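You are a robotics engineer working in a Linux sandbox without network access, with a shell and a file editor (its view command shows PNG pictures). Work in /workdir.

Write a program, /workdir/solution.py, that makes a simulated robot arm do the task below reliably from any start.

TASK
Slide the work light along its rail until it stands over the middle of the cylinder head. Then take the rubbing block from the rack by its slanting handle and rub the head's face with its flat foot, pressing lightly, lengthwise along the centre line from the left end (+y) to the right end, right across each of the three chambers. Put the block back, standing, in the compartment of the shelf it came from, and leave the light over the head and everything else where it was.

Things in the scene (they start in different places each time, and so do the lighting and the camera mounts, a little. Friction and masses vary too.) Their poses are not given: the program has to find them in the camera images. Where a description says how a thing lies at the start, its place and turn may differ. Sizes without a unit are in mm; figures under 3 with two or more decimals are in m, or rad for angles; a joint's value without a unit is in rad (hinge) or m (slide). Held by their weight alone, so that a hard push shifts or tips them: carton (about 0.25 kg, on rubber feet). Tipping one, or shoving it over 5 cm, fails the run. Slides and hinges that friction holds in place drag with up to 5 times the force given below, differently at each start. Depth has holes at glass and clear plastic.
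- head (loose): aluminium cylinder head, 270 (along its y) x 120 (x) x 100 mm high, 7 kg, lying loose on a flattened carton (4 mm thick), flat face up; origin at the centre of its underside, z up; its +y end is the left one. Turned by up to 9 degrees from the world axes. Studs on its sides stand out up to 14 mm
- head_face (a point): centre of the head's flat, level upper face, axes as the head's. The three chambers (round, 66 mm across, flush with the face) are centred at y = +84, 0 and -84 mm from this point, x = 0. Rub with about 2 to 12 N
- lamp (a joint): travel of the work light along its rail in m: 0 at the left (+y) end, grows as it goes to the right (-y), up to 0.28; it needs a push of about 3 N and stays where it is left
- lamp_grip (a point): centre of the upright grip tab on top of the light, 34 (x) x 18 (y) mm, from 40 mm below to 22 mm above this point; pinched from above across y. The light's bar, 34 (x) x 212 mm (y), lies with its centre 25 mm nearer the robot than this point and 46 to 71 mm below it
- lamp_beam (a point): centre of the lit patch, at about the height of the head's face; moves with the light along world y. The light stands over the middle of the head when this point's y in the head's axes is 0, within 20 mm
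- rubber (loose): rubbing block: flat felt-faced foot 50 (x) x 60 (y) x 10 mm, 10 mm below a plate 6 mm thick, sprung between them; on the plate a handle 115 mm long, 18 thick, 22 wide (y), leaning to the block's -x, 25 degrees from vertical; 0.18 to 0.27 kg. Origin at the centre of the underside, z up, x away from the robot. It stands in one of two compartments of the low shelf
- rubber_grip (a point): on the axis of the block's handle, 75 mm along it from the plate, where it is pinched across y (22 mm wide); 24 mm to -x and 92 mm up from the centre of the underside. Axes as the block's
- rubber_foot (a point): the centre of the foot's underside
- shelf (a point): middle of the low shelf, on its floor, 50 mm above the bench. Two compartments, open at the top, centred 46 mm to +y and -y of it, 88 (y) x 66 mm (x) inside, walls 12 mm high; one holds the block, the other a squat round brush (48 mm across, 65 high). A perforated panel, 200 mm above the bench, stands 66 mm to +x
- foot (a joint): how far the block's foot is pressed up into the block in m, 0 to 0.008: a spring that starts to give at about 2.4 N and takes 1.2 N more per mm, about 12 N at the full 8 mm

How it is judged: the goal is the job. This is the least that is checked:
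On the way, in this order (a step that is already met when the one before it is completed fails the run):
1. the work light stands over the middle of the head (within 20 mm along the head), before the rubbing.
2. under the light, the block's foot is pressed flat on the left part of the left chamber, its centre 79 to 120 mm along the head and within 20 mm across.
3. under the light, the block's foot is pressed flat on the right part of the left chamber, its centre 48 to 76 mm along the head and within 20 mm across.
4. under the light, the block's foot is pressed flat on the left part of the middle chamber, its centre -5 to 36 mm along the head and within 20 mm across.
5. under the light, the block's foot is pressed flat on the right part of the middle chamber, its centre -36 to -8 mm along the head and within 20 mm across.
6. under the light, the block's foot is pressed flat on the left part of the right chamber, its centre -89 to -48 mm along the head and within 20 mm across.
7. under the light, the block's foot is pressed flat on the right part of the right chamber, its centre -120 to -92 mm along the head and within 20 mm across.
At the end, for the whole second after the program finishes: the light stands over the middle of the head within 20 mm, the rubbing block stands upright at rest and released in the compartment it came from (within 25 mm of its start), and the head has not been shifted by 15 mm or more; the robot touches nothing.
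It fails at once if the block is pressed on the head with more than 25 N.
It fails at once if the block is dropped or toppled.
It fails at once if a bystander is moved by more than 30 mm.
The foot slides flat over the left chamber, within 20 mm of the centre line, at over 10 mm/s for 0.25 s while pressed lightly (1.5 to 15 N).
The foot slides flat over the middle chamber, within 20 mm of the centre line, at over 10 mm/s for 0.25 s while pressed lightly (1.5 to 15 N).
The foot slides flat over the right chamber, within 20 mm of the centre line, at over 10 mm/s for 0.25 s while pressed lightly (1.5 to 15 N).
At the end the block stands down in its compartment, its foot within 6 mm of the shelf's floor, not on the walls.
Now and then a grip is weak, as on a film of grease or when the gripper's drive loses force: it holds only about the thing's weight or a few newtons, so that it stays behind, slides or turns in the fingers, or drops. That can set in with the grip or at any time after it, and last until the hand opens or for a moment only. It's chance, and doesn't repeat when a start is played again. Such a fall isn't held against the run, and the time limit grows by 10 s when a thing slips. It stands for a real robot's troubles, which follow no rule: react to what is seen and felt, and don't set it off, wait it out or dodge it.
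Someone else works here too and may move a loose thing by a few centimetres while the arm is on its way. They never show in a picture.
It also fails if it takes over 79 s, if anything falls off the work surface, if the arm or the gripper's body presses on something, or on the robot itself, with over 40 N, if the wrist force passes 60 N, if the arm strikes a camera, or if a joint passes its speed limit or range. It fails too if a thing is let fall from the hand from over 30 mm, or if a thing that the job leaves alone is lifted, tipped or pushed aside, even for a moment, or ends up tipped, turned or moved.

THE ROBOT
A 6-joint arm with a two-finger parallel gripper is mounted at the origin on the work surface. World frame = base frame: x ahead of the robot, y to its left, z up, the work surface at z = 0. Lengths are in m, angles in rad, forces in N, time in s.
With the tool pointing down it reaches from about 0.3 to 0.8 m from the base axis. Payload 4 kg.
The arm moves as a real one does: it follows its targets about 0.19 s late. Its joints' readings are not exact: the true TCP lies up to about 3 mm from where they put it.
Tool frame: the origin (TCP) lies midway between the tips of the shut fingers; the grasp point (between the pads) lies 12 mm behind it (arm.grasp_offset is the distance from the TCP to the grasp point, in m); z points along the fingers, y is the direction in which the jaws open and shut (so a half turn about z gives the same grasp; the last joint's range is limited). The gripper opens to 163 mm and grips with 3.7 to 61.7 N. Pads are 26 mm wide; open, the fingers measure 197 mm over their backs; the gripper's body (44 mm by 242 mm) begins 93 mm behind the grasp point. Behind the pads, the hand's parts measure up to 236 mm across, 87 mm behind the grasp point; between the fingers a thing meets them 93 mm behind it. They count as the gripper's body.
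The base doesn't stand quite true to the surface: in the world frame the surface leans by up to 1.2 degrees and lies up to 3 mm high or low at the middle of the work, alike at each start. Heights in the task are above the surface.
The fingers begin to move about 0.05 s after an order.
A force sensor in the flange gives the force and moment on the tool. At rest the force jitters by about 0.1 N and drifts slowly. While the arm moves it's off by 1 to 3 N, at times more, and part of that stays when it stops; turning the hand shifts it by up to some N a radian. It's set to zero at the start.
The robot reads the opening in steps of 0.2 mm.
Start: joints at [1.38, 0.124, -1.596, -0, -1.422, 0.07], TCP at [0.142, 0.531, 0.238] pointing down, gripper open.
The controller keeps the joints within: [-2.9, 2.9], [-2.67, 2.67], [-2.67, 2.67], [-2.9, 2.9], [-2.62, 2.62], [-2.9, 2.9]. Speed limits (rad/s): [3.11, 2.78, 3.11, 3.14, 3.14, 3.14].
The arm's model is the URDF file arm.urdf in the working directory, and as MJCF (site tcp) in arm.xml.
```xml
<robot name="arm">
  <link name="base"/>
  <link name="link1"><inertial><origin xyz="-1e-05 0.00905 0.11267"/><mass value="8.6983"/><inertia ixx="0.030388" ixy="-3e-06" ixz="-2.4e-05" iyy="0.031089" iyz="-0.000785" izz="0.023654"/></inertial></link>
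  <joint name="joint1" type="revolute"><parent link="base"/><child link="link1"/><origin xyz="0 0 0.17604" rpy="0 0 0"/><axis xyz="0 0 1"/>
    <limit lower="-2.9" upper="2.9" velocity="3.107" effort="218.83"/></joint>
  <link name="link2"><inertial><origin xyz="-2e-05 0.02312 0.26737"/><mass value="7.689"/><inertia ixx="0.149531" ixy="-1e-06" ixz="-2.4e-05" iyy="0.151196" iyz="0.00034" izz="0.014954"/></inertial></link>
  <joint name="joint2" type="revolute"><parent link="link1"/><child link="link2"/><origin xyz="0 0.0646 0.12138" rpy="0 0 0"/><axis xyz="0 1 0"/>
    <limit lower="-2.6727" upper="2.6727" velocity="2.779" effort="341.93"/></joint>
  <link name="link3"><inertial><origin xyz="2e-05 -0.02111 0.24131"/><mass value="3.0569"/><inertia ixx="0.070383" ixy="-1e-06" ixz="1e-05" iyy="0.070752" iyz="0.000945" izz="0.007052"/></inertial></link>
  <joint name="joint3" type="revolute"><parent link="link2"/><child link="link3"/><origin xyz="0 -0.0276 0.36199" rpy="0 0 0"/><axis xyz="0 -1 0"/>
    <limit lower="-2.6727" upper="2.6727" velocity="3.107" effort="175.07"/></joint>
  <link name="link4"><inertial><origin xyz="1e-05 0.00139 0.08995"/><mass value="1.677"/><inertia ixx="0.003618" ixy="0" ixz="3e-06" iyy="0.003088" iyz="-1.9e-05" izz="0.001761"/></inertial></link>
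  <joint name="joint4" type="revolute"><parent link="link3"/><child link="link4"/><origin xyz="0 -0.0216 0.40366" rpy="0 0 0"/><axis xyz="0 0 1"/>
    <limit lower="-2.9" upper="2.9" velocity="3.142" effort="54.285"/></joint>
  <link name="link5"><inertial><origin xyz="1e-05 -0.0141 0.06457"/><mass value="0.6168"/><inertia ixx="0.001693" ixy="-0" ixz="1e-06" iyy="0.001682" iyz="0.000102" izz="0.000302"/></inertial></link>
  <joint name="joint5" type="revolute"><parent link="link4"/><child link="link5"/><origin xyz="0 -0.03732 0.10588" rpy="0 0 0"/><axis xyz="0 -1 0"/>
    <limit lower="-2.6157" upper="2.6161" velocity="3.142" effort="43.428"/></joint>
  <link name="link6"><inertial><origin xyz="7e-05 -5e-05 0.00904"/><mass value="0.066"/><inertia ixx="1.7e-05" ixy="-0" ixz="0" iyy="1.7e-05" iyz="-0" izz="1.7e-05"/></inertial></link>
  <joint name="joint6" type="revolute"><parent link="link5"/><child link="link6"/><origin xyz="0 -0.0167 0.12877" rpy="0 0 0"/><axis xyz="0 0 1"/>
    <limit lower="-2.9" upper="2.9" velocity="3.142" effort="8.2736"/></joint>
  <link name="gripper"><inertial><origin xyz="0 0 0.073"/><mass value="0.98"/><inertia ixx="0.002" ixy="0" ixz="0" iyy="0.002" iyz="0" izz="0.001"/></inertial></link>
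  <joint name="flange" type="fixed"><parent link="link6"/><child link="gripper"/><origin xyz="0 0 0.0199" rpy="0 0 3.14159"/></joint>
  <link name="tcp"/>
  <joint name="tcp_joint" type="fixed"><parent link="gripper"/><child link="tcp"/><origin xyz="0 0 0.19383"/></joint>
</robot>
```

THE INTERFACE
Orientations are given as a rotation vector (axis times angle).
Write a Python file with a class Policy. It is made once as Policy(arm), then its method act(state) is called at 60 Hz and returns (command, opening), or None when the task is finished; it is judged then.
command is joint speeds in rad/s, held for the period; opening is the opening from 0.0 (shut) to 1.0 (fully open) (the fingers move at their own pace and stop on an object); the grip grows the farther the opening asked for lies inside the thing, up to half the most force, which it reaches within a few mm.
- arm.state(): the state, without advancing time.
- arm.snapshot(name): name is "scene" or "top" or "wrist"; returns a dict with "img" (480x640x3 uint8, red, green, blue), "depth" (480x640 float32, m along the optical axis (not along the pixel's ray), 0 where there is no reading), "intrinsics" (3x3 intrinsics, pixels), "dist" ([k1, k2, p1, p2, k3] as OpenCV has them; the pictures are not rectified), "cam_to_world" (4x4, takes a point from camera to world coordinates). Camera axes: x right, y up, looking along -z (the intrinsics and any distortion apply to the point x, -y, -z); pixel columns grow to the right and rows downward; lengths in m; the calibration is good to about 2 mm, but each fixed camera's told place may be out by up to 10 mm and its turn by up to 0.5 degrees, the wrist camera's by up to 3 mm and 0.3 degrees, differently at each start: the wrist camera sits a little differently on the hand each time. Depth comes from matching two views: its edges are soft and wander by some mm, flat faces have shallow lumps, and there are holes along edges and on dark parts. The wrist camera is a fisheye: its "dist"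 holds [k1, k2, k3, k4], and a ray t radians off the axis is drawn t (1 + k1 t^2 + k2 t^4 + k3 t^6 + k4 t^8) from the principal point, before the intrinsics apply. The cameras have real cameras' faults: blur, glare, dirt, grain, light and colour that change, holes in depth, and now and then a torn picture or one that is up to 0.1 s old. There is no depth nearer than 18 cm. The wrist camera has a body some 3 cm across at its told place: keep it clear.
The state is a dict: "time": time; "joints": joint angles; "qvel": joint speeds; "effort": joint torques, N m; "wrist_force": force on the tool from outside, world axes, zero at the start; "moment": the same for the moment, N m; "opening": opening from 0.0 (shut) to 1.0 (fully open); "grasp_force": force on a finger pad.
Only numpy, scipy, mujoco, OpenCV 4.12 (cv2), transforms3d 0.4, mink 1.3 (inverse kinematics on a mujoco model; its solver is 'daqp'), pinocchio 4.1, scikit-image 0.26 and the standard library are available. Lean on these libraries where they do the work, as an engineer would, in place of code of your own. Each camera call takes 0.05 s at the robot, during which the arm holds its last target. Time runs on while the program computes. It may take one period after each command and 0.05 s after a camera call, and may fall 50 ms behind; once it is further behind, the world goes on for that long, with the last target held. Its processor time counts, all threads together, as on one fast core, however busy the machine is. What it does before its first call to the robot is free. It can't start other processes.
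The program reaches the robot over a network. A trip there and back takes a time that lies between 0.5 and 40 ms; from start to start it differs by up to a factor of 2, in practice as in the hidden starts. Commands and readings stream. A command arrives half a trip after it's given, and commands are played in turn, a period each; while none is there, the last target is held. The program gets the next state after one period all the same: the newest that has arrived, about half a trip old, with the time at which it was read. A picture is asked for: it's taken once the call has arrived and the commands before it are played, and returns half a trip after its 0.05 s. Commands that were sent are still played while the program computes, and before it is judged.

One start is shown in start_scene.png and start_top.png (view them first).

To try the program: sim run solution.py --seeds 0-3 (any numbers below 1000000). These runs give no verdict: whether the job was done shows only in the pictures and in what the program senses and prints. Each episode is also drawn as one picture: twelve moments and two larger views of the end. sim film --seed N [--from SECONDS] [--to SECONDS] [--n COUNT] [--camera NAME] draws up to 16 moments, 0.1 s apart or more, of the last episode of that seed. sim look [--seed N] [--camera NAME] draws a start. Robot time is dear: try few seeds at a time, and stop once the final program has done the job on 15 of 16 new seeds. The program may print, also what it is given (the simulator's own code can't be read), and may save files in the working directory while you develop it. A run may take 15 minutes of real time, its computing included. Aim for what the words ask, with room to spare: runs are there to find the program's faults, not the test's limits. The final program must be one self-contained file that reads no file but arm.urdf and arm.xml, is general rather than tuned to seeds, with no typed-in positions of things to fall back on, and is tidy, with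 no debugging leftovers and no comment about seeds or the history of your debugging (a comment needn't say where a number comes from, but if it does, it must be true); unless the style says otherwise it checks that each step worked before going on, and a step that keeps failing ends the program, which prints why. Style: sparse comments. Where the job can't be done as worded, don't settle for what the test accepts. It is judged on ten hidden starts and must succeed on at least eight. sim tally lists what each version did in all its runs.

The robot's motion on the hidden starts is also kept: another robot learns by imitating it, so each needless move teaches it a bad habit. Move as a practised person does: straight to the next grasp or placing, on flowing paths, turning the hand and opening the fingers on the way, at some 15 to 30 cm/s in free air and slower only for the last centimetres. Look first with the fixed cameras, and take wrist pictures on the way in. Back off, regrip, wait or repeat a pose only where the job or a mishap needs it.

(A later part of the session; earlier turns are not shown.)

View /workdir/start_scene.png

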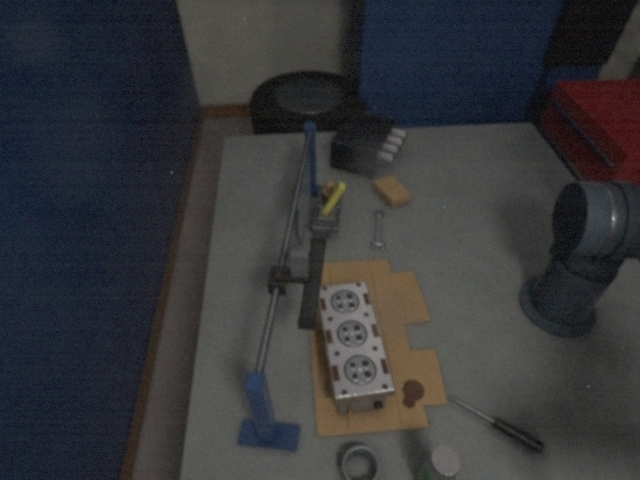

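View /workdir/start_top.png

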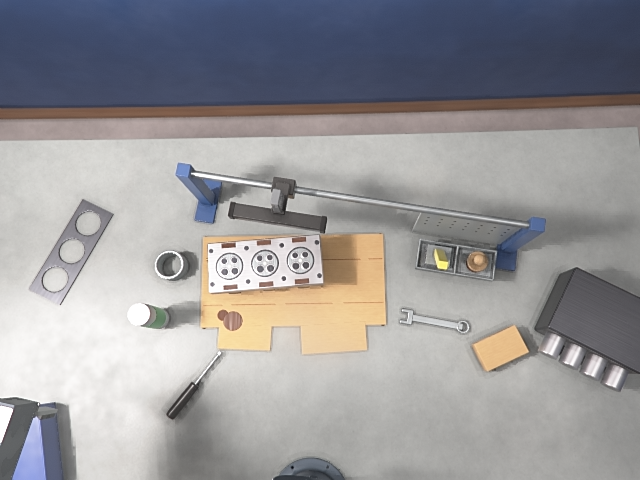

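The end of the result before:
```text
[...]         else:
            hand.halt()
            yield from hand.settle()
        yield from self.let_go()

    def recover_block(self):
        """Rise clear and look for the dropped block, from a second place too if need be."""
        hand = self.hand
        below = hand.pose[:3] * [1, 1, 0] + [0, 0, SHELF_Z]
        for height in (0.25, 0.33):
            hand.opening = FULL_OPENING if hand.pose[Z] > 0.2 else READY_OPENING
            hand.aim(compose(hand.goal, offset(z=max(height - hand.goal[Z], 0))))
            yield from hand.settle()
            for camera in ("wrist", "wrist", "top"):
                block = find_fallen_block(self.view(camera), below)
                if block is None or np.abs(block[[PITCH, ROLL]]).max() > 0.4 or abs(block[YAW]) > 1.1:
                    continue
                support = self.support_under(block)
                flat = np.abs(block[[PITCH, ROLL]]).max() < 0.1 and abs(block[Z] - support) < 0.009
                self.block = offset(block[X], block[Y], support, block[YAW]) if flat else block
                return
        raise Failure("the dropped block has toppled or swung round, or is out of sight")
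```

```bash
cd /workdir; PYTHONPATH=dev python - <<'E'
from ed import Ed
e=Ed()
e.between("    best = np.zeros(0, int)","    dy, dx, y, x",'''    longest, line = 0.4, None
    for yaw in np.radians(np.arange(-20, 21)):
        across = xy @ [np.cos(yaw), np.sin(yaw)]
        cells = np.unique(np.round(across / 0.01) + 1j * np.round(xy[:, Y] / 0.02))
        rows, counts = np.unique(cells.real, return_counts=True)
        if 0.02 * counts.max() > longest:
            longest, line = 0.02 * counts.max(), np.abs(across - 0.01 * rows[counts.argmax()]) < 0.015
    if line is None:
        return None
''')
e.rep("        self.surveyed_tab = self.compartment_y = None\n","        self.surveyed_tab = self.compartment_y = self.home = None\n")
e.rep('''            raise Mishap("no firm grip on the handle")
        self.note_grip()
''','''            raise Mishap("no firm grip on the handle")
        if not self.lit():
            yield from hand.release()
            raise Mishap("the light is not over the head")
        self.note_grip()
        if self.home is None:
            play = offset(0.003, 0.010, yaw=0.04)  # where it stood, but clear of the walls
            self.home = compose(self.compartment(), np.clip(relative(self.compartment(), self.block), -play, play))
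''')
e.between("    def put_back(self","    def withdraw",'''    def put_back(self):
        hand = self.hand
        if np.linalg.norm((self.foot_at(hand.goal) - self.home)[:2]) > 0.08:
            yield from self.carry(compose(self.home, offset(x=-FRONT_OF_SHELF)), left=RAMP)
        if gap(self.foot_at(hand.goal), self.home) > 0.035:
            yield from hand.go(self.hand_for(self.home + offset(z=0.03)), 0.2, left=0.25, ramp=0.4)
        self.glance(self.view())
        above = min(self.foot_at(hand.goal)[Z], SHELF_Z + 0.03)
        yield from hand.go(self.hand_for(self.home, above), 0.1, left=0.2, ramp=0.12)
        level = yield from self.touch_down(self.home, 2.5)
        if level is not None and level > 0.006:
            yield from hand.go(hand.goal + offset(z=0.025), 0.12, left=0)
            self.confirm(also=["shelf"])
            self.home = self.compartment()
            raise Mishap("the foot came down on a wall")
        yield from self.let_go()

''')
e.rep("gap(foot, self.compartment()) < gap(foot, spot)","gap(foot, self.home) < gap(foot, spot)")
e.rep("> left + 1.0:\n            yield from hand.play(left + 0.7)","> left + 0.8:\n            yield from hand.play(left + 0.55)")
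e.rep('''        view, rubbed_head = self.view(), self.head
''','''        view = self.view()
''')
e.rep('''        self.rubbed = gap(self.head, rubbed_head) < 0.012 and abs(self.held[PITCH]) < 0.06
''','''        foot = relative(self.head, self.foot_at(hand.pose))
        self.rubbed = np.hypot(foot[X], foot[Y] - RUB_TO) < 0.013 and abs(foot[PITCH]) < 0.06
''')
e.rep('''gap(self.block, self.compartment()):.0f} mm from its compartment's centre.")''','''gap(self.block, self.home):.0f} mm from its place.")''')
e.rep('''            low, high = np.percentile(self.presses, [0, 100])
''','')
e.rep("{low:.1f} to {high:.1f}","{min(self.presses):.1f} to {max(self.presses):.1f}")
e.save()
E
awk 'length>120' solution.py; sed -n '335,690p' solution.py
```

```bash
cd /workdir; rm -rf data/r2186* data/r2189* data/r2196* data/r2197*; dev/mk; sim run t.py --seeds 13,19,20,21 | grep -v "stroke start"; sim tally | tail -2
```

```text
    def misfit(p, compare):
        m, blur = matrix(posed(p)), p[-1]
        surface = box_distance((points - m[:3, 3]) @ m[:3, :3] - HANDLE_MIDDLE, HANDLE_HALF)
        return np.r_[compare(flatten(transform(m, corners) - eye)) - blur, 0.3 * surface, blur] / 0.001

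    p = np.r_[grip[free], 0]
    for compare, loss in ((by_extent, "soft_l1"), (by_edges, "cauchy")):
        p = least_squares(misfit, p, args=(compare,), loss=loss, x_scale="jac", ftol=2e-3, max_nfev=20).x
    return posed(p), np.abs(misfit(p, by_extent)[:len(angles)]).mean() * 0.001


def find_grip(view, guess, free, radius=0.10):
    middle = compose(guess, offset(*HANDLE_MIDDLE))[:3]
    window = view.pixels_near(middle, radius)
    patch = window and yellow_patch(view, window, (middle - view.camera[:3, 3]) @ view.camera[:3, Z] + 0.08)
    if patch is None:
        return None
    grip, misfit = fit_handle(view, patch, guess, free)
    return grip if misfit < HANDLE_MISFIT else None


def find_block(view, guess, free=(X, Y, YAW)):
    """Pose of the block, standing at the height of `guess`: by its handle's colour, or else by its shape."""
    expected = compose(guess, GRIP)
    grip = find_grip(view, expected, list(free))
    if grip is None or gap(grip, expected) > 0.06:
        grip = grip_by_depth(view, expected)
    return None if grip is None else compose(grip, FOOT)


def grip_by_depth(view, guess):
    window = view.pixels_near(guess[:3], 0.07)
    if window is None:
        return None
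    local = transform(np.linalg.inv(matrix(guess)), view.cloud(window, step=2))
    local = local[(np.abs(local - [0, 0, 0.02]) < [0.03, 0.03, 0.025]).all(1), :2]
    middle = centre_of(local, 2 * HANDLE_HALF[:2], 0.008)
    if middle is None:
        return None
    shift = matrix(guess)[:3, :3] @ [middle[X], middle[Y], -middle[X] * np.tan(LEAN)]
    return guess + offset(*shift[:2])


def taller_side(points, shelf):
    """+1 or -1: the side of the shelf with the taller thing, which is the block."""
    local = transform(np.linalg.inv(matrix(shelf)), points)
    tops = []
    for side in (1, -1):
        inside = (np.abs(local - [-0.015, side * COMPARTMENT_Y, 0.06]) < [0.045, 0.035, 0.085]).all(1)
        if inside.sum() < 40:
            return None
        tops.append(np.sort(local[inside, Z])[-4])
    return np.sign(tops[0] - tops[1]) if max(tops) > 0.08 and abs(tops[0] - tops[1]) > 0.015 else None


def find_fallen_block(view, near):
    """Pose of the block somewhere around the point `near`, turned and leaning any way."""
    window = view.pixels_near(near, 0.16)
    patch = window and yellow_patch(view, window, np.inf)
    points = view.points(patch[1]) if patch else []
    if len(points) < 5:
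        return None
    fits = [fit_handle(view, patch, offset(*np.median(points, axis=0), yaw, -LEAN), list(range(6)))
            for yaw in (-0.7, 0.7)]
    grip, misfit = min(fits, key=lambda fit: fit[1])
    return compose(grip, FOOT) if misfit < HANDLE_MISFIT else None


def light_error(tab, head):
    """How far the beam lies along the head from its middle."""
    return relative(head, compose(tab, offset(x=-BEAM_FROM_TAB)))[Y]


# ---------------------------------------------------------------- motion

class Stroke:
    """A straight move with smooth speed ramps. Strokes that overlap in time add up to a flowing path."""

    def __init__(self, change, speed, ramp):
        self.span = max(np.linalg.norm(change[:3]) / speed, np.linalg.norm(change[3:]) / TURN_SPEED, ramp)
        self.velocity, self.ramp, self.time = change / self.span, ramp, 0.0

    @property
    def left(self):
        return self.span + self.ramp - self.time

    def remainder(self):
        def ramped(t):
            u = min(max(t, 0), self.ramp)
            return (u - self.ramp / np.pi * np.sin(np.pi * u / self.ramp)) / 2 + max(t - self.ramp, 0)
        return self.velocity * (self.span - ramped(self.time) + ramped(self.time - self.span))

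    def advance(self):
        before = self.remainder()
        self.time += DT
        return before - self.remainder()


class Hand:
    """Moves the grasp point and the fingers. Its generators yield one command per period."""

    def __init__(self, grasp_offset):
        model = mujoco.MjModel.from_xml_path(str(Path(__file__).with_name("arm.xml")))
        self.commanded, self.sensed = mink.Configuration(model), mink.Configuration(model)
        self.task = mink.FrameTask("tcp", "site", position_cost=1.0, orientation_cost=0.5)
        self.limits = [mink.ConfigurationLimit(model, min_distance_from_limits=0.04),
                       mink.VelocityLimit(model, {f"joint{i + 1}": JOINT_SPEED for i in range(6)})]
        self.tcp = np.diag([1.0, -1, -1, 1])
        self.tcp[Z, 3] = -grasp_offset
        self.forces = deque(maxlen=15)
        self.strokes = []
        self.opening = FULL_OPENING
        self.watch = None
        self.free_force = np.zeros(3)
        self.state = self.bench = self.target = None

    def start(self, bench):
        self.bench = bench
        self.commanded.update(self.state["joints"])
        self.target = self.pose

    def sense(self, state):
        self.state = state
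        self.forces.append(state["wrist_force"])

    @property
    def pose(self):
        self.sensed.update(self.state["joints"])
        tcp = self.sensed.get_transform_frame_to_world("tcp", "site").as_matrix()
        return pose_of(np.linalg.inv(self.bench) @ tcp @ np.linalg.inv(self.tcp))

    @property
    def width(self):
        return self.state["opening"] * FULL_OPENING

    @property
    def goal(self):
        return self.target + sum(s.remainder() for s in self.strokes)

    def force(self, samples=4):
        return np.mean(list(self.forces)[-samples:], axis=0)

    def pressing(self):
        return (self.force() - self.free_force)[Z]

    def step(self, drift=0.0):
        if self.watch:
            self.watch()
        self.target = self.target + drift * DT + sum(s.advance() for s in self.strokes)
        self.strokes = [s for s in self.strokes if s.left > 0]
        self.task.set_target(mink.SE3.from_matrix(self.bench @ matrix(self.target) @ self.tcp))
        speeds = mink.solve_ik(self.commanded, [self.task], DT, "daqp", damping=1e-6, limits=self.limits)
        self.commanded.integrate_inplace(speeds, DT)
        yield speeds, self.opening / FULL_OPENING

    def aim(self, goal, speed=TRAVEL_SPEED, ramp=RAMP):
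        self.strokes.append(Stroke(goal - self.goal, speed, ramp))

    def play(self, left=0.0):
        """Run until the strokes have `left` seconds to go."""
        while any(s.left > left for s in self.strokes):
            yield from self.step()

    def go(self, goal, speed=TRAVEL_SPEED, left=RAMP, ramp=RAMP):
        self.aim(goal, speed, ramp)
        yield from self.play(left)

    def wait(self, done, limit):
        for _ in range(round(limit / DT)):
            if done():
                return True
            yield from self.step()
        return False

    def settle(self, within=0.003):
        yield from self.play()
        yield from self.wait(lambda: gap(self.pose, self.target) < within, 0.4)

    def brake(self):
        for stroke in self.strokes:
            stroke.span = min(stroke.span, stroke.time)

    def halt(self):
        """Drop the planned strokes and take back the lead that the target has over the arm."""
        self.strokes = []
        self.aim(self.pose, 0.4, ramp=0.08)

    def reach(self, goal, left=0.0):
        """The last centimetres to a grasp. False if the fingers run into something."""
        zero = self.force(10)
        self.aim(goal, 0.15, 0.35 if gap(goal, self.goal) > 0.02 else 0.2)
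        while any(s.left > left for s in self.strokes):
            if np.linalg.norm(self.force(2) - zero) > 9:
                self.halt()
                return False
            yield from self.step()
        return True

    def close(self):
        yield from self.settle(0.005)
        self.free_force = self.force(10)
        self.opening = 0.0
        yield from self.step()

    def grips(self, width):
        firm = yield from self.wait(lambda: self.state["grasp_force"] > 22, 1.0)
        return firm and abs(self.width - width) < 0.004

    def release(self):
        self.watch = None
        self.opening = READY_OPENING
        yield from self.wait(lambda: self.width > 0.034, 1.0)


# ---------------------------------------------------------------- the job

class Policy:
    FINDERS = {"tab": find_tab, "head": find_head, "shelf": find_shelf, "block": find_block}

    def __init__(self, arm):
        self.arm = arm
        self.hand = Hand(arm.grasp_offset)
        self.corrections = {}
        self.mount = None
        self.tab = self.head = self.shelf = self.block = None
        self.surveyed_tab = self.compartment_y = self.home = None
        self.held = None  # pose of the handle's grip point in the hand's frame
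        self.held_bias = None
        self.slipped = self.rubbed = False
        self.presses = []
        self.commands = self.run()

    def act(self, state):
        self.hand.sense(state)
        return next(self.commands, None)

    def run(self):
        starts = Counter()
        try:
            self.survey()
            while step := self.next_step():
                starts[step] += 1
                if starts[step] > TRIES + 1:
                    raise Failure(f"{step.__name__} keeps failing")
                try:
                    yield from step()
                except Mishap as mishap:
                    print(f"{step.__name__}: {mishap}")
            print(f"Done: light {1000 * abs(light_error(self.tab, self.head)):.0f} mm from the middle, "
                  f"rubbed with {min(self.presses):.1f} to {max(self.presses):.1f} N, "
                  f"block {1000 * gap(self.block, self.home):.0f} mm from its place.")
        except Failure as failure:
            print(f"Stopped: {failure}")

    def next_step(self):
        if self.held is not None:
            if self.slipped:
                return self.set_down
            return self.rub if self.lit() and not self.rubbed else self.put_back
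        if self.block is None:
            return self.recover_block
        if self.surveyed_tab is not None:
            return self.slide_light
        if self.lit() and not (self.rubbed and self.block_is_home()):
            return self.take_block
        if self.is_at_handle():
            return self.withdraw
        return None if self.lit() else self.slide_light

    # ---- looking

    def view(self, name="wrist"):
        return View(self.arm.snapshot(name), self.corrections[name])

    def survey(self):
        """Fit the bench, then find the things from above; what one picture misses, the next may show."""
        for _ in range(TRIES):
            shots = self.arm.snapshot("top"), self.arm.snapshot("wrist")
            top, wrist = (fit_bench(View(shot, np.eye(4))) for shot in shots)
            if top is not None and wrist is not None:
                break
        else:
            raise Failure("cannot see the bench")
        bench = plane_frame(0.2 * top + 0.8 * wrist)
        self.corrections = {"top": np.linalg.inv(plane_frame(top)), "wrist": np.linalg.inv(bench)}
        self.hand.start(bench)
        self.mount = np.linalg.inv(bench @ matrix(self.hand.pose)) @ View(shots[1], np.eye(4)).camera
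        for attempt in range(3 * TRIES):
            self.find_things(self.view("top") if attempt else View(shots[0], self.corrections["top"]))
            missing = [name for name in self.FINDERS if getattr(self, name) is None]
            if not missing:
                self.surveyed_tab = self.tab
                return
        raise Failure(f"cannot find the {', '.join(missing)}")

    def find_things(self, view):
        if self.head is None:
            self.head = find_head(view, offset(*WORK_MIDDLE), reach=0.3)
        points = view.cloud(step=2)
        points = points[np.linalg.norm(points[:, :2] - self.hand.pose[:2], axis=1) > 0.25]
        rail = find_rail(points)
        if rail is None:
            return
        near_rail = np.abs(transform(np.linalg.inv(matrix(rail)), points)[:, X]) < 0.08
        high = points[near_rail & (np.abs(points[:, Z] - TAB_TOP) < 0.014)]
        if self.tab is None and len(high):
            self.tab = find_tab(view, offset(*np.median(high[:, :2], axis=0), TAB_GRIP_Z, rail[YAW]))
        if self.shelf is None:
            self.shelf = find_shelf(view, rail, reach=0.45)
        if self.shelf is not None and self.block is None and (side := taller_side(points, self.shelf)):
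            self.compartment_y = side * COMPARTMENT_Y
            self.block = self.compartment()

    def register_top(self):
        """Take out the top camera's error, as shown by where the wrist camera finds the tab."""
        if self.surveyed_tab is not None:
            shift = self.tab - self.surveyed_tab
            self.corrections["top"] = matrix(shift) @ self.corrections["top"]
            self.shelf, self.block = self.shelf + shift, self.block + shift
            self.surveyed_tab = None

    def sight(self, view, name):
        """Update a thing's pose: True if it is about where it was thought, False if not, None if unseen."""
        known = getattr(self, name)
        seen = self.FINDERS[name](view, known)
        if seen is None:
            return None
        near = bool(gap(seen, known) < 0.007 and abs(seen[YAW] - known[YAW]) < 0.15)
        setattr(self, name, 0.4 * known + 0.6 * seen if near else seen)
        return near

    def confirm(self, needed=(), also=()):
        """Look again as long as something seems to have moved: a lone picture may be old or torn."""
        for _ in range(TRIES):
            view = self.view()
            if self.held is not None:
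                self.glance(view)
            needed = [name for name in needed if not self.sight(view, name)]
            also = [name for name in also if self.sight(view, name) is False]
            if not needed and not also:
                break
        return not needed

    def grip_in_hand(self, view):
        return find_grip(view.placed(self.mount), self.held, [X, Y, Z, PITCH], radius=0.08)

    def grip_is_steady(self, view):
        """Compare the handle with where it was in the hand; a second picture may overrule an alarm."""
        moved = None
        for again in (False, True):
            seen = self.grip_in_hand(self.view() if again else view)
            if seen is None:
                break
            moved = seen + self.held_bias
            if gap(moved, self.held) < 0.005 and abs(moved[PITCH] - self.held[PITCH]) < 0.06:
                return True
```

```text
seed 13: ran (21.96 s, 0.41 s of it while the program computed)
  peaks (forces smoothed over 0.04 s; joint_speed as a share of its limit): {'wrist_N': 18.87, 'joint_speed': 0.27}
  printed:
    Done: light 0 mm from the middle, rubbed with 4.4 to 9.5 N, block 0 mm from its place.
    /workdir/data/r220365070
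    0.00 survey [657.4 100.2 300.   -6.4] [514.2   9.6 104.   -4.7] [ 594.3 -315.8   50.    -6.4] [ 599.4 -270.1   50.    -6.4] [ 0.   0.   2.5  0.  -0.1 -0.7]
    0.00 STEP slide_light light 105.0
    6.43 STEP take_block light -1.6
    10.03 STEP rub light -0.4
    12.94 touch level -0.3
    16.54 stroke None F [4.  6.8 9.8] y [ 106.1 -102.9] x [-1.7  0.8] z [-0.2 -3.  -2.6 -3.  -3.5 -1.5]
    16.98 STEP put_back light 0.1
    19.48 touch level -0.4
    19.66 STEP withdraw light 0.1
    20.36 STEP None light 0.1
    20.36 top check at 8.8 light -3.9 rel yaw 2.3
    20.36 top check at 20.4 light 0.5 rel yaw 2.5
    20.36 block in compartment [-2.5  0.7  0.   0.3  0.   0. ]
    pictures 15
seed 19: ran (23.05 s, 0.24 s of it while the program computed)
  peaks (forces smoothed over 0.04 s; joint_speed as a share of its limit): {'wrist_N': 17.41, 'joint_speed': 0.3}
  printed:
    Done: light 1 mm from the middle, rubbed with 4.5 to 9.4 N, block 1 mm from its place.
    /workdir/data/r220365076
    0.00 survey [645.9 150.  300.   -2.3] [458.8  54.8 104.    0.2] [ 610.9 -295.6   50.    -2.3] [ 609.1 -341.6   50.    -2.3] [ 0.  -0.   0.7 -0.   0.  -0.6]
    0.00 STEP slide_light light 98.8
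    6.12 STEP take_block light -1.4
    10.12 STEP rub light -1.2
    13.66 touch level -1.8
    17.24 stroke None F [4.5 6.8 9.8] y [ 106.3 -102.5] x [-1.9  1.2] z [-1.7 -3.7 -3.2 -3.3 -4.1 -2.2]
    17.61 STEP put_back light -1.3
    20.62 touch level -0.7
    20.78 STEP withdraw light -1.3
    21.48 STEP None light -1.3
    21.48 top check at 8.9 light -0.9 rel yaw 2.6
    21.48 top check at 21.5 light 0.1 rel yaw 2.4
    21.48 block in compartment [-2.3  2.1  0.  -0.2  0.   0. ]
    pictures 18
seed 20: ran (21.51 s, 0.26 s of it while the program computed)
  peaks (forces smoothed over 0.04 s; joint_speed as a share of its limit): {'wrist_N': 15.62, 'joint_speed': 0.25}
  printed:
    Done: light 1 mm from the middle, rubbed with 4.3 to 9.4 N, block 0 mm from its place.
    /workdir/data/r220365075
    0.00 survey [640.9 158.9 300.    0.1] [493.   55.7 104.    6.4] [ 623.4 -273.6   50.     0.1] [ 623.3 -227.6   50.     0.1] [ 0.   0.   6.9  0.   0.2 -1. ]
    0.00 STEP slide_light light 97.0
    6.10 STEP take_block light -1.5
    9.68 STEP rub light 0.1
    12.71 touch level 0.1
    16.29 stroke None F [4.  6.6 9.5] y [ 106.1 -102.5] x [-1.9  1.2] z [ 0.2 -2.1 -1.5 -2.  -3.  -1.2]
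    16.66 STEP put_back light 1.0
    19.21 touch level -0.7
    19.38 STEP withdraw light 1.0
    20.07 STEP None light 1.0
    20.07 top check at 8.5 light 1.4 rel yaw 6.9
    20.07 top check at 20.1 light 2.9 rel yaw 6.1
    20.07 block in compartment [ 1.5  0.4 -0.   1.   0.   0. ]
    pictures 15
seed 21: ran (21.59 s, 0.11 s of it while the program computed)
  peaks (forces smoothed over 0.04 s; joint_speed as a share of its limit): {'wrist_N': 19.43, 'joint_speed': 0.28}
  printed:
    Done: light 0 mm from the middle, rubbed with 4.2 to 9.9 N, block 1 mm from its place.
    /workdir/data/r220365077
    0.00 survey [644.2 180.1 300.    2.1] [513.3 -35.6 104.    1. ] [ 642.7 -275.6   50.     2.1] [ 641.  -229.6   50.     2.1] [ 0.   0.   1.9  0.  -0.1 -0.7]
    0.00 STEP slide_light light 211.4
    6.92 STEP take_block light -2.3
    10.28 STEP rub light -0.5
    12.93 touch level -0.4
    16.53 stroke None F [ 3.9  6.7 10.2] y [ 106.  -102.9] x [-1.  1.] z [-0.3 -3.2 -4.9 -0.4 -2.1 -2.4]
    16.91 STEP put_back light 0.0
    19.25 touch level -0.5
    19.43 STEP withdraw light 0.0
    20.13 STEP None light 0.0
    20.13 top check at 9.1 light 1.3 rel yaw -1.7
    20.13 top check at 20.1 light -0.8 rel yaw -1.0
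    20.13 block in compartment [-1.1  3.7 -0.   1.2  0.   0. ]
    pictures 15
seed 13 drawn, picture: /workdir/pics/film_37_13.png
seed 19 drawn, picture: /workdir/pics/film_37_19.png
seed 20 drawn, picture: /workdir/pics/film_37_20.png
seed 21 drawn, picture: /workdir/pics/film_37_21.png
4 run
version 16, t.py: 4 runs, on seeds 13,19-21; peak wrist force 19 N, highest fall 0 mm, largest shift of a thing to be left alone 3 mm
The program as it stands hasn't run.
```

```bash
cd /workdir; PYTHONPATH=dev python - <<'E'
from ed import Ed
e=Ed()
e.rep('str(Path(__file__).with_name("arm.xml"))','"arm.xml"')
e.rep("from pathlib import Path\n","")
e.save()
E
cat >> dev/fault.py <<'E'
def pulse(phase,delay,ticks):
    global TAMPER,FAULT
    G.n=0
    def FAULT(s,st):
        G.g=st['grasp_force']
        if G.t0 is not None and st['time']<G.t0+delay+1 and st['opening']*.163<.0235: st['grasp_force']=30.
    def TAMPER(s,r):
        if G.t0 is None and s.held is not None and s.phase==phase: G.t0=s.t()
        if G.t0 is not None and s.t()>G.t0+delay and G.n<ticks:
            G.n+=G.g<3; return r[0],.021985/.163
        return r
E
dev/ft 22 "pulse('rub',0.1,2)"; dev/ft 23 "pulse('put_back',0.45,2)"; for i in 22 23; do grep -v "top check" /tmp/ft_$i; grep inhand $(grep -o 'data/r[0-9]*' /tmp/ft_$i)/ev; done; sim tally | tail -3
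```

```text
seed 22: ran (26.52 s, 0.12 s of it while the program computed)
  peaks (forces smoothed over 0.04 s; joint_speed as a share of its limit): {'wrist_N': 17.32, 'joint_speed': 0.25}
  printed:
    rub: the block has moved in the fingers
    Done: light 2 mm from the middle, rubbed with 3.7 to 9.0 N, block 1 mm from its place.
    /workdir/data/r220437248
    0.00 survey [638.3 147.2 300.   -3.5] [548.7  17.4 104.    2.6] [ 592.7 -310.3   50.    -3.5] [ 589.8 -356.3   50.    -3.5] [ 0.  -0.  -1.5 -0.  -0.  -0.7]
    0.00 STEP slide_light light 136.3
    6.33 STEP take_block light -1.4
    10.23 STEP rub light -1.1
    11.98 STEP set_down light -1.1
    12.87 touch level 8.8
    13.05 STEP take_block light -1.1
    15.15 STEP rub light -1.1
    17.13 touch level -1.5
    17.13 stroke start
    20.73 stroke None F [3.4 6.7 9.2] y [ 106.2 -102.9] x [-1.   1.1] z [-1.5 -4.  -3.3 -4.4 -2.  -2.4]
    21.12 STEP put_back light -1.9
    24.05 touch level -0.4
    24.23 STEP withdraw light -1.9
    24.93 STEP None light -1.9
    24.93 block in compartment [ 1.2 -3.3 -0.   0.3  0.  -0. ]
    pictures 25
seed 22 drawn, picture: /workdir/pics/film_38_22.png
1 run
9.32  #7 inhand [-0.5 -1.2 -1.9  0.   0.   0.1] held [-0.2 -1.2 -1.5  0.   0.1  0.1]
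9.97  #8 inhand [-0.4 -1.2 -2.1  0.   0.1  0.1] held [-0.2 -1.2 -1.5  0.   0.1  0.1]
11.35  #9 inhand None held [-0.2 -1.2 -1.5  0.   0.1  0.1]
11.98  #10 inhand [ 5.1  1.5 15.1  0.  15.5  0.1] held [-0.2 -1.2 -1.5  0.   0.1  0.1]
11.98  #11 inhand [11.3  3.3 27.1  0.  16.6  0.1] held [-0.2 -1.2 -1.5  0.   0.1  0.1]
11.98  #12 inhand [15.7  4.8 33.3  0.  15.   0.1] held [11.5  3.2 27.6  0.  16.6  0.1]
11.98  #13 inhand [-1.6 -0.6  0.8  0.  13.1  0.1] held [11.5  3.2 27.6  0.  16.6  0.1]
14.22  #17 inhand [-0.1 -1.1 -0.6 -0.   0.2 -0. ] held [-0.1 -1.2 -0.7 -0.   0.1 -0. ]
14.88  #18 inhand [-0.4 -1.2 -0.3 -0.   0.2 -0. ] held [-0.1 -1.2 -0.7 -0.   0.1 -0. ]
15.50  #19 inhand [-0.2 -1.1 -0.3 -0.   0.5 -0. ] held [-0.1 -1.2 -0.7 -0.   0.1 -0. ]
20.73  #20 inhand [ 0.2 -0.9  1.  -0.   0.6 -0. ] held [-0.1 -1.2 -0.7 -0.   0.1 -0. ]
21.55  #21 inhand [-0.3 -1.2 -1.5 -0.   0.1 -0. ] held [-0.1 -1.2 -0.7 -0.   0.1 -0. ]
22.75  #22 inhand [-1.  -1.4 -2.9 -0.  -0.7 -0. ] held [-0.1 -1.2 -0.7 -0.   0.1 -0. ]
seed 23: ran (22.64 s, 0.13 s of it while the program computed)
  peaks (forces smoothed over 0.04 s; joint_speed as a share of its limit): {'wrist_N': 14.23, 'joint_speed': 0.28}
  printed:
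    put_back: the block has moved in the fingers
    Done: light 3 mm from the middle, rubbed with 4.5 to 9.2 N, block 9 mm from its place.
    /workdir/data/r220484542
    0.00 survey [655.9  69.3 300.  -10.1] [504.1  74.9 104.   -7.5] [ 565.4 -338.9   50.   -10.1] [ 573.5 -293.7   50.   -10.1] [ 0.   0.   2.7  0.   0.  -1. ]
    0.00 STEP slide_light light 18.9
    5.91 STEP take_block light -0.4
    9.76 STEP rub light -1.6
    12.96 touch level 0.4
    12.96 stroke start
    16.56 stroke None F [4.7 6.5 9.7] y [ 106.3 -102.9] x [0.2 1.1] z [ 0.5 -1.5 -1.3 -1.5 -1.4 -1.5]
    16.94 STEP put_back light -2.9
    18.53 STEP set_down light -2.9
    20.08 touch level 0.5
    20.27 STEP withdraw light -2.9
    20.97 STEP None light -2.9
    20.97 block in compartment [ 7.  -1.9  0.  -0.4  0.   0. ]
    pictures 20
seed 23 drawn, picture: /workdir/pics/film_39_23.png
1 run
8.83  #7 inhand [-0.2 -1.2 -0.6 -0.   1.5 -0. ] held [-0.2 -1.2 -1.2 -0.   0.1 -0. ]
9.49  #8 inhand [-0.7 -1.3 -1.7 -0.   1.2 -0. ] held [-0.2 -1.2 -1.2 -0.   0.1 -0. ]
10.82  #9 inhand [-0.5 -1.  -2.2 -0.   1.2 -0. ] held [-0.2 -1.2 -1.2 -0.   0.1 -0. ]
11.46  #10 inhand [-0.7 -1.3 -3.1 -0.   0.9 -0. ] held [-0.2 -1.2 -1.2 -0.   0.1 -0. ]
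16.56  #11 inhand [-0.5 -1.1 -2.6 -0.   0.6 -0. ] held [-0.2 -1.2 -1.2 -0.   0.1 -0. ]
17.34  #12 inhand [-0.6 -1.  -2.1 -0.   1.1 -0. ] held [-0.2 -1.2 -1.2 -0.   0.1 -0. ]
18.53  #13 inhand [-13.2  -2.4 -26.3  -0.   12.4  -0. ] held [-0.2 -1.2 -1.2 -0.   0.1 -0. ]
18.53  #14 inhand [-12.9  -2.2 -25.5  -0.   12.4  -0. ] held [-0.2 -1.2 -1.2 -0.   0.1 -0. ]
18.53  #15 inhand [-12.9  -2.1 -25.6  -0.   12.1  -0. ] held [-12.8  -2.2 -26.1  -0.   12.4  -0. ]
18.53  #16 inhand None held [-12.8  -2.2 -26.1  -0.   12.4  -0. ]
version 17, t_22.py: 1 runs, on seeds 22; peak wrist force 17 N, highest fall 1 mm, largest shift of a thing to be left alone 2 mm
version 18, t_23.py: 1 runs, on seeds 23; peak wrist force 14 N, highest fall 1 mm, largest shift of a thing to be left alone 10 mm
The program as it stands hasn't run.
```

```bash
cd /workdir; python dev/patch.py r220437248:8:h r220437248:9:h r220437248:10:h r220437248:11:h r220437248:13:h r220484542:13:h r220484542:16:h r220437248:14:h
```

View /tmp/a.png

```text
r220437248:8:h [-0.0004 -0.0012 -0.0017  0.      0.002   0.    ] 0.0016711559970909874
r220437248:9:h [-0.0048 -0.0014 -0.009   0.      0.1772  0.    ] 0.003241521484552907
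r220437248:10:h [0.0091 0.0026 0.0228 0.     0.2834 0.    ] 0.0013050525005678453
r220437248:11:h [0.0068 0.002  0.0187 0.     0.2794 0.    ] 0.0012701511963238358
r220437248:13:h [0.0033 0.0009 0.0111 0.     0.26   0.    ] 0.001246972616583767
r220484542:13:h [-0.0132 -0.0024 -0.0263  0.      0.217   0.    ] 0.0025857431090669973
r220484542:16:h [-0.0132 -0.0024 -0.0247  0.      0.2367  0.    ] 0.002578950093756738
r220437248:14:h [-0.0024  0.002   0.0161  0.     -0.0192  0.    ] 0.002966728445814056
```

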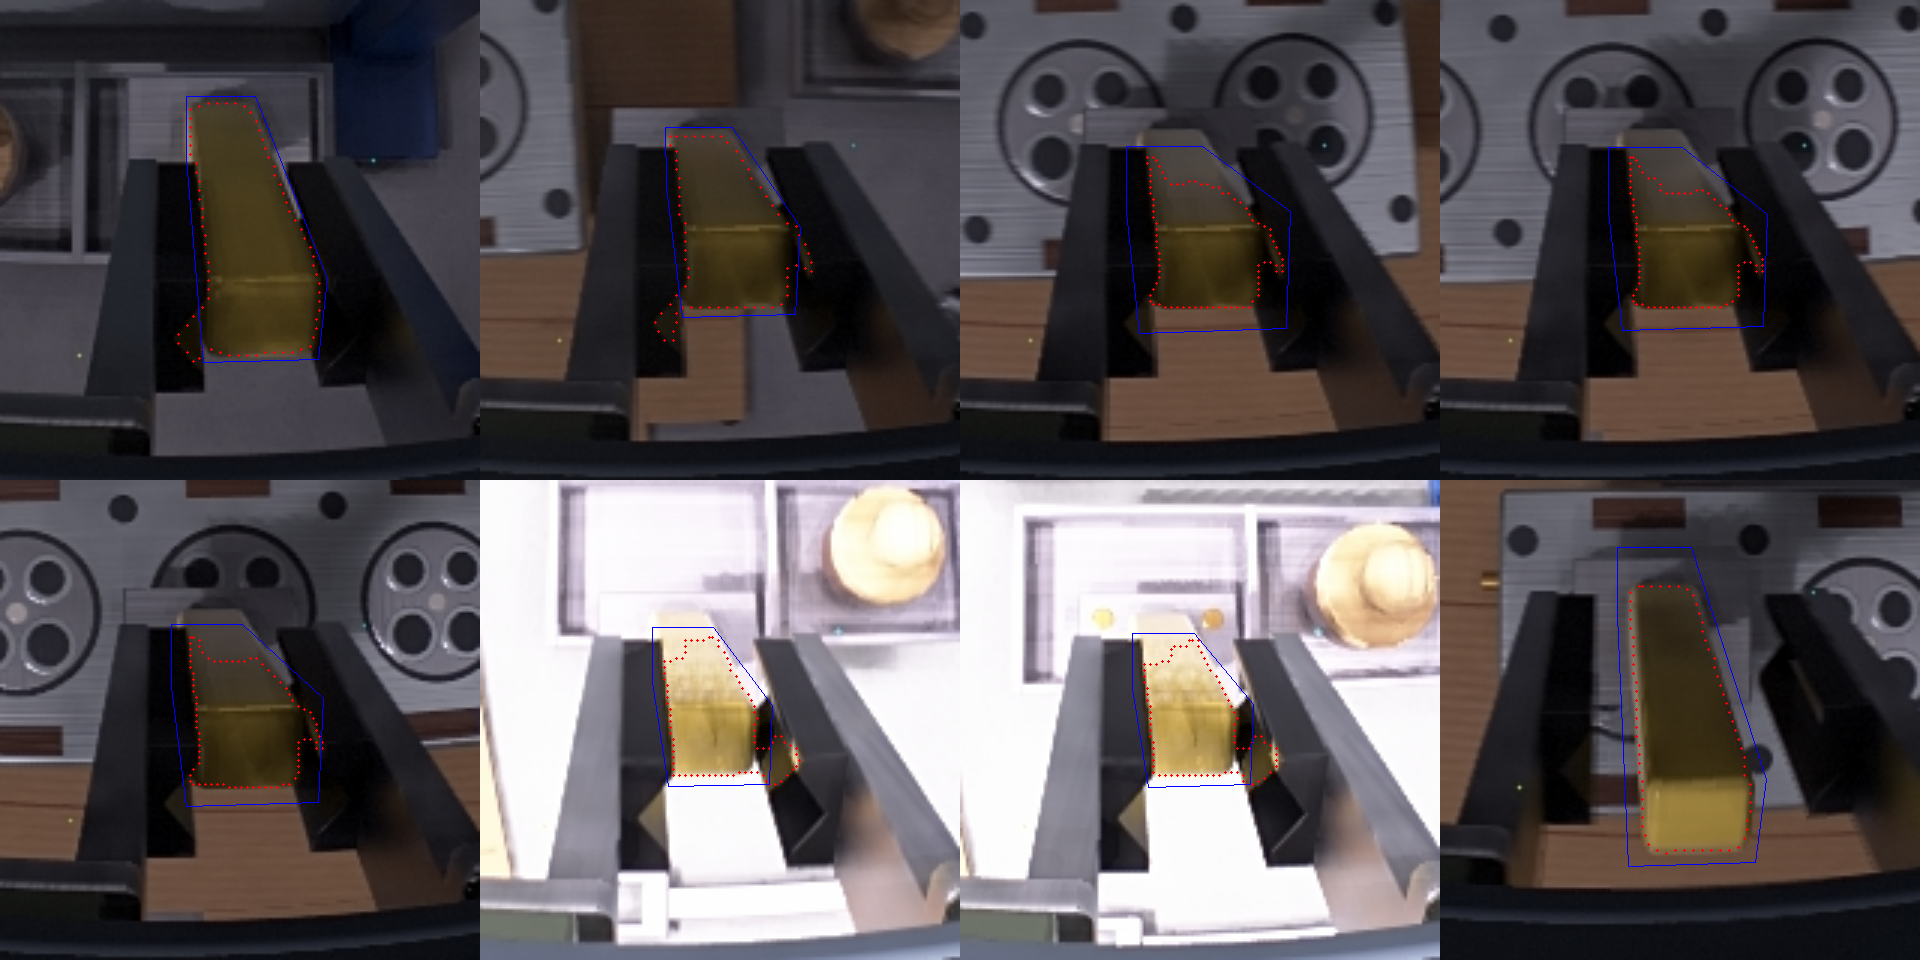

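```bash
cd /workdir; PYTHONPATH=dev python - <<'E'
from ed import Ed
e=Ed()
e.rep("        m, blur = matrix(posed(p)), p[-1]\n","        m, blur = matrix(posed(p)), 1.3 * (np.tanh(p[-1]) - 1) * distance / view.k[0, 0]\n")
e.rep("0.3 * surface, blur] / 0.001","0.3 * surface, 0.001 * p[-1]] / 0.001")
e.rep("np.abs(misfit(p, by_extent)[:len(angles)]).mean() * 0.001","0.001 * np.median(np.abs(misfit(p, by_extent)[:len(angles)]))")
e.rep("outline's mean misfit","outline's median misfit")
e.rep("HANDLE_MISFIT = 0.003","HANDLE_MISFIT = 0.004")
e.rep("self.held, [X, Y, Z, PITCH], radius=0.08)","self.held, [X, Z, PITCH], radius=0.08)")
e.rep('''        if box_distance(relative(moved''','''        if box_distance(relative(moved''')
e.save()
E
cat > dev/t5.py <<'E'
import sys,glob,pickle,re;sys.path.insert(0,'.')
from solution import *
import solution as S
np.set_printoptions(precision=1,suppress=True,linewidth=220)
o=S.fit_handle;M=[0]
def fh(*a):
    g,m=o(*a);M[0]=m;return g,m
S.fit_handle=fh
for r in sorted(glob.glob('data/r*')):
    D=pickle.load(open(f'{r}/log.pk','rb'));out=[];ms=[]
    for l in open(f'{r}/ev'):
        m=re.search(r'#(\d+) inhand.* held \[(.*)\]',l);b=re.search(r'#(\d+) block \w+ \[(.*)\]',l)
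        if not(m or b): continue
        s=pickle.load(open(f'{r}/{int((m or b)[1]):03d}.pkl','rb'));v=View(s,D['cor'][s['name']]);h=np.array((m or b)[2].split(),float)
        if m:
            if not out: y=h[1]/1000
            g=find_grip(v.placed(D['mount']),offset(y=y),[X,Z,PITCH],.08)
            out.append('%s:'%m[1]+('None' if g is None else '%.0f,%.0f,%.0f'%(g[0]*1000,g[2]*1000,np.degrees(g[4])))+'(%.1f)'%(M[0]*1000))
        else:
            k=np.r_[h[:3]/1000,np.radians(h[3:])];g=find_grip(v,compose(k+offset(.005,.005),GRIP),[X,Y,YAW])
            ms.append('None' if g is None else '%.1f(%.1f)'%(gap(compose(g,FOOT),k)*1000,M[0]*1000))
    print(r[5:],' '.join(out),'| block',' '.join(ms))
E
OMP_NUM_THREADS=1 python dev/t5.py
```

```text
r219241660 7:0,-2,0(2.3) 8:-0,-3,1(2.3) 9:0,-1,1(2.9) 10:0,-2,1(2.6) 11:0,-1,1(2.3) 12:-0,-2,1(2.3) 13:0,-2,1(3.2) 14:-0,-2,1(2.4) | block 0.5(1.0) 0.3(0.8) 0.5(1.1)
r219241661 7:-0,-2,0(0.9) 8:-1,-3,-0(1.0) 9:-0,-2,0(0.7) 10:-1,-3,1(0.7) 11:-1,-3,0(0.8) 12:-0,-2,0(0.8) 13:-0,-2,0(0.8) | block 0.1(1.4) 0.1(1.3) 0.2(1.4)
r219241663 14:-0,-5,1(0.8) 15:-0,-5,1(0.5) 16:-1,-5,1(0.9) 17:-0,-6,1(0.9) 18:-0,-5,1(0.9) 19:-0,-5,1(0.9) 20:-0,-5,1(0.7) 21:-0,-6,1(0.5) | block 1.4(2.0) 1.1(1.1) 0.7(1.3)
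r219241667 7:-1,-1,-1(1.0) 8:-1,-1,-1(1.0) 9:-1,-1,-0(0.9) 10:-1,-1,-0(1.2) 11:-0,-0,-1(1.1) 12:-0,-1,-0(0.9) 13:-1,-1,-0(0.8) | block 0.0(1.1) 0.0(0.9) 0.1(1.1)
r219837172 7:-1,-4,0(1.0) 8:-1,-4,0(1.3) 9:-1,-4,1(1.3) 10:-1,-3,2(1.3) 11:-1,-3,1(1.3) 12:-9,-22,1(1.4) 13:-15,-25,1(1.2) 18:-0,-1,1(1.4) 19:-1,-2,1(1.4) 20:-0,-2,1(1.1) 21:-1,-3,1(1.1) | block 0.3(1.7) 0.1(0.7) 0.1(1.5) 0.0(1.2) 0.3(1.0)
r219916123 7:-2,-4,-0(0.9) 8:-13,-26,0(1.0) 9:-14,-31,2(1.0) 10:None(14.5) 11:None(10.3) 12:None(36.4) 13:None(39.9) 14:None(46.6) 15:None(47.4) 19:-2,-4,-0(0.9) 20:-2,-4,0(1.1) 21:-2,-3,1(1.0) 22:-2,-3,1(1.1) 23:-2,-3,0(1.2) 24:-2,-3,1(1.1) 25:-2,-4,0(1.3) | block 0.0(1.6) 0.2(1.1) 0.1(0.8) 0.1(1.1) 0.3(1.2)
r220003987 7:-2,-4,-0(0.9) 8:-13,-25,0(1.2) 9:-3,-63,2(1.0) 10:0,-74,2(1.1) 15:-1,-4,-0(1.0) 16:-1,-4,-0(0.9) 17:-1,-4,0(1.2) 18:-1,-3,1(1.2) 19:-1,-4,0(1.1) 20:-1,-4,1(1.2) 21:-1,-4,1(1.2) | block 0.0(1.6) 0.2(1.1) 0.1(0.6) 0.2(1.0) 0.0(1.2)
r220045374 7:-1,-3,0(1.0) 8:-1,-3,-0(1.0) 9:-1,-4,-0(1.2) 10:-1,-3,-0(1.2) 11:3,4,0(0.7) 12:4,5,-0(0.9) 15:-1,-0,-0(0.7) 16:-1,-1,-0(0.7) 17:-1,-0,-0(0.8) 18:-1,-2,-1(1.1) 19:-1,-1,-0(0.6) 20:-1,-1,-1(1.0) | block 0.0(0.9) 0.3(0.7) 0.1(0.8) 0.1(0.9)
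r220099931 7:0,-2,0(1.0) 8:0,-2,0(1.0) 9:None(4.9) 10:None(5.6) | block 0.1(1.1) 0.1(1.0)
r220130888 8:-0,-2,-0(1.2) 9:-0,-2,0(0.9) 10:-0,-3,-0(1.1) 11:-0,-3,1(0.9) 12:-0,-3,-0(1.0) 13:-15,-12,7(1.1) 18:-1,1,1(1.0) 19:-1,0,1(0.8) 20:-0,1,1(0.8) 21:-1,-0,1(0.9) | block 0.1(1.3) 0.1(1.3) 0.1(1.1) 0.7(1.1) 0.1(1.5) 0.0(0.9)
r220365070 7:-2,-4,-0(1.0) 8:-2,-4,-0(0.9) 9:-2,-4,1(1.2) 10:-2,-2,1(1.1) 11:-2,-3,0(1.2) 12:-2,-3,1(1.1) | block 0.1(1.4) 0.2(1.3) 0.1(1.2)
r220365075 7:-1,-6,0(1.5) 8:-1,-5,0(1.4) 9:-2,-6,0(1.4) 10:-2,-5,0(1.0) 11:-1,-5,0(1.3) 12:-1,-5,1(1.2) | block 1.4(1.6) 0.1(1.4) 0.3(1.5)
r220365076 9:-0,-2,0(0.9) 10:0,-2,0(1.0) 11:0,-1,0(0.9) 12:1,-1,1(0.8) 13:0,-2,-0(1.0) 14:1,-1,-0(1.1) 15:0,-2,-0(0.8) | block 0.1(1.4) 0.1(1.2) 0.3(0.8) 0.2(0.8)
r220365077 7:-2,-5,-0(1.5) 8:-2,-4,-0(1.1) 9:-2,-6,0(1.3) 10:-2,-7,0(1.7) 11:-2,-6,0(1.2) 12:-2,-5,0(1.6) | block 0.3(1.5) 0.2(1.3) 0.5(1.6)
r220437248 7:-1,-2,0(1.2) 8:-1,-3,0(1.3) 9:-5,-10,10(1.6) 10:-7,-4,19(1.0) 11:-7,-6,16(0.7) 12:-8,-6,18(0.9) 13:-7,-7,16(0.7) 17:-1,-2,0(1.1) 18:-1,-1,0(1.1) 19:-1,-2,0(1.1) 20:-1,-1,0(1.2) 21:-1,-2,-0(0.9) 22:-1,-3,-0(1.0) | block 0.3(0.8) 0.0(1.0) 0.5(1.2) 0.1(0.9) 0.1(1.1)
r220484542 7:-1,-1,2(1.8) 8:-1,-2,1(1.5) 9:-1,-4,1(1.1) 10:-1,-5,1(0.8) 11:-1,-4,1(1.3) 12:-2,-4,1(1.2) 13:-3,-7,16(1.6) 14:-2,-3,18(1.6) 15:-4,-9,16(1.7) 16:-1,-0,18(1.5) | block 0.2(1.4) 0.1(0.9) 0.2(1.0) 0.0(1.5)
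```

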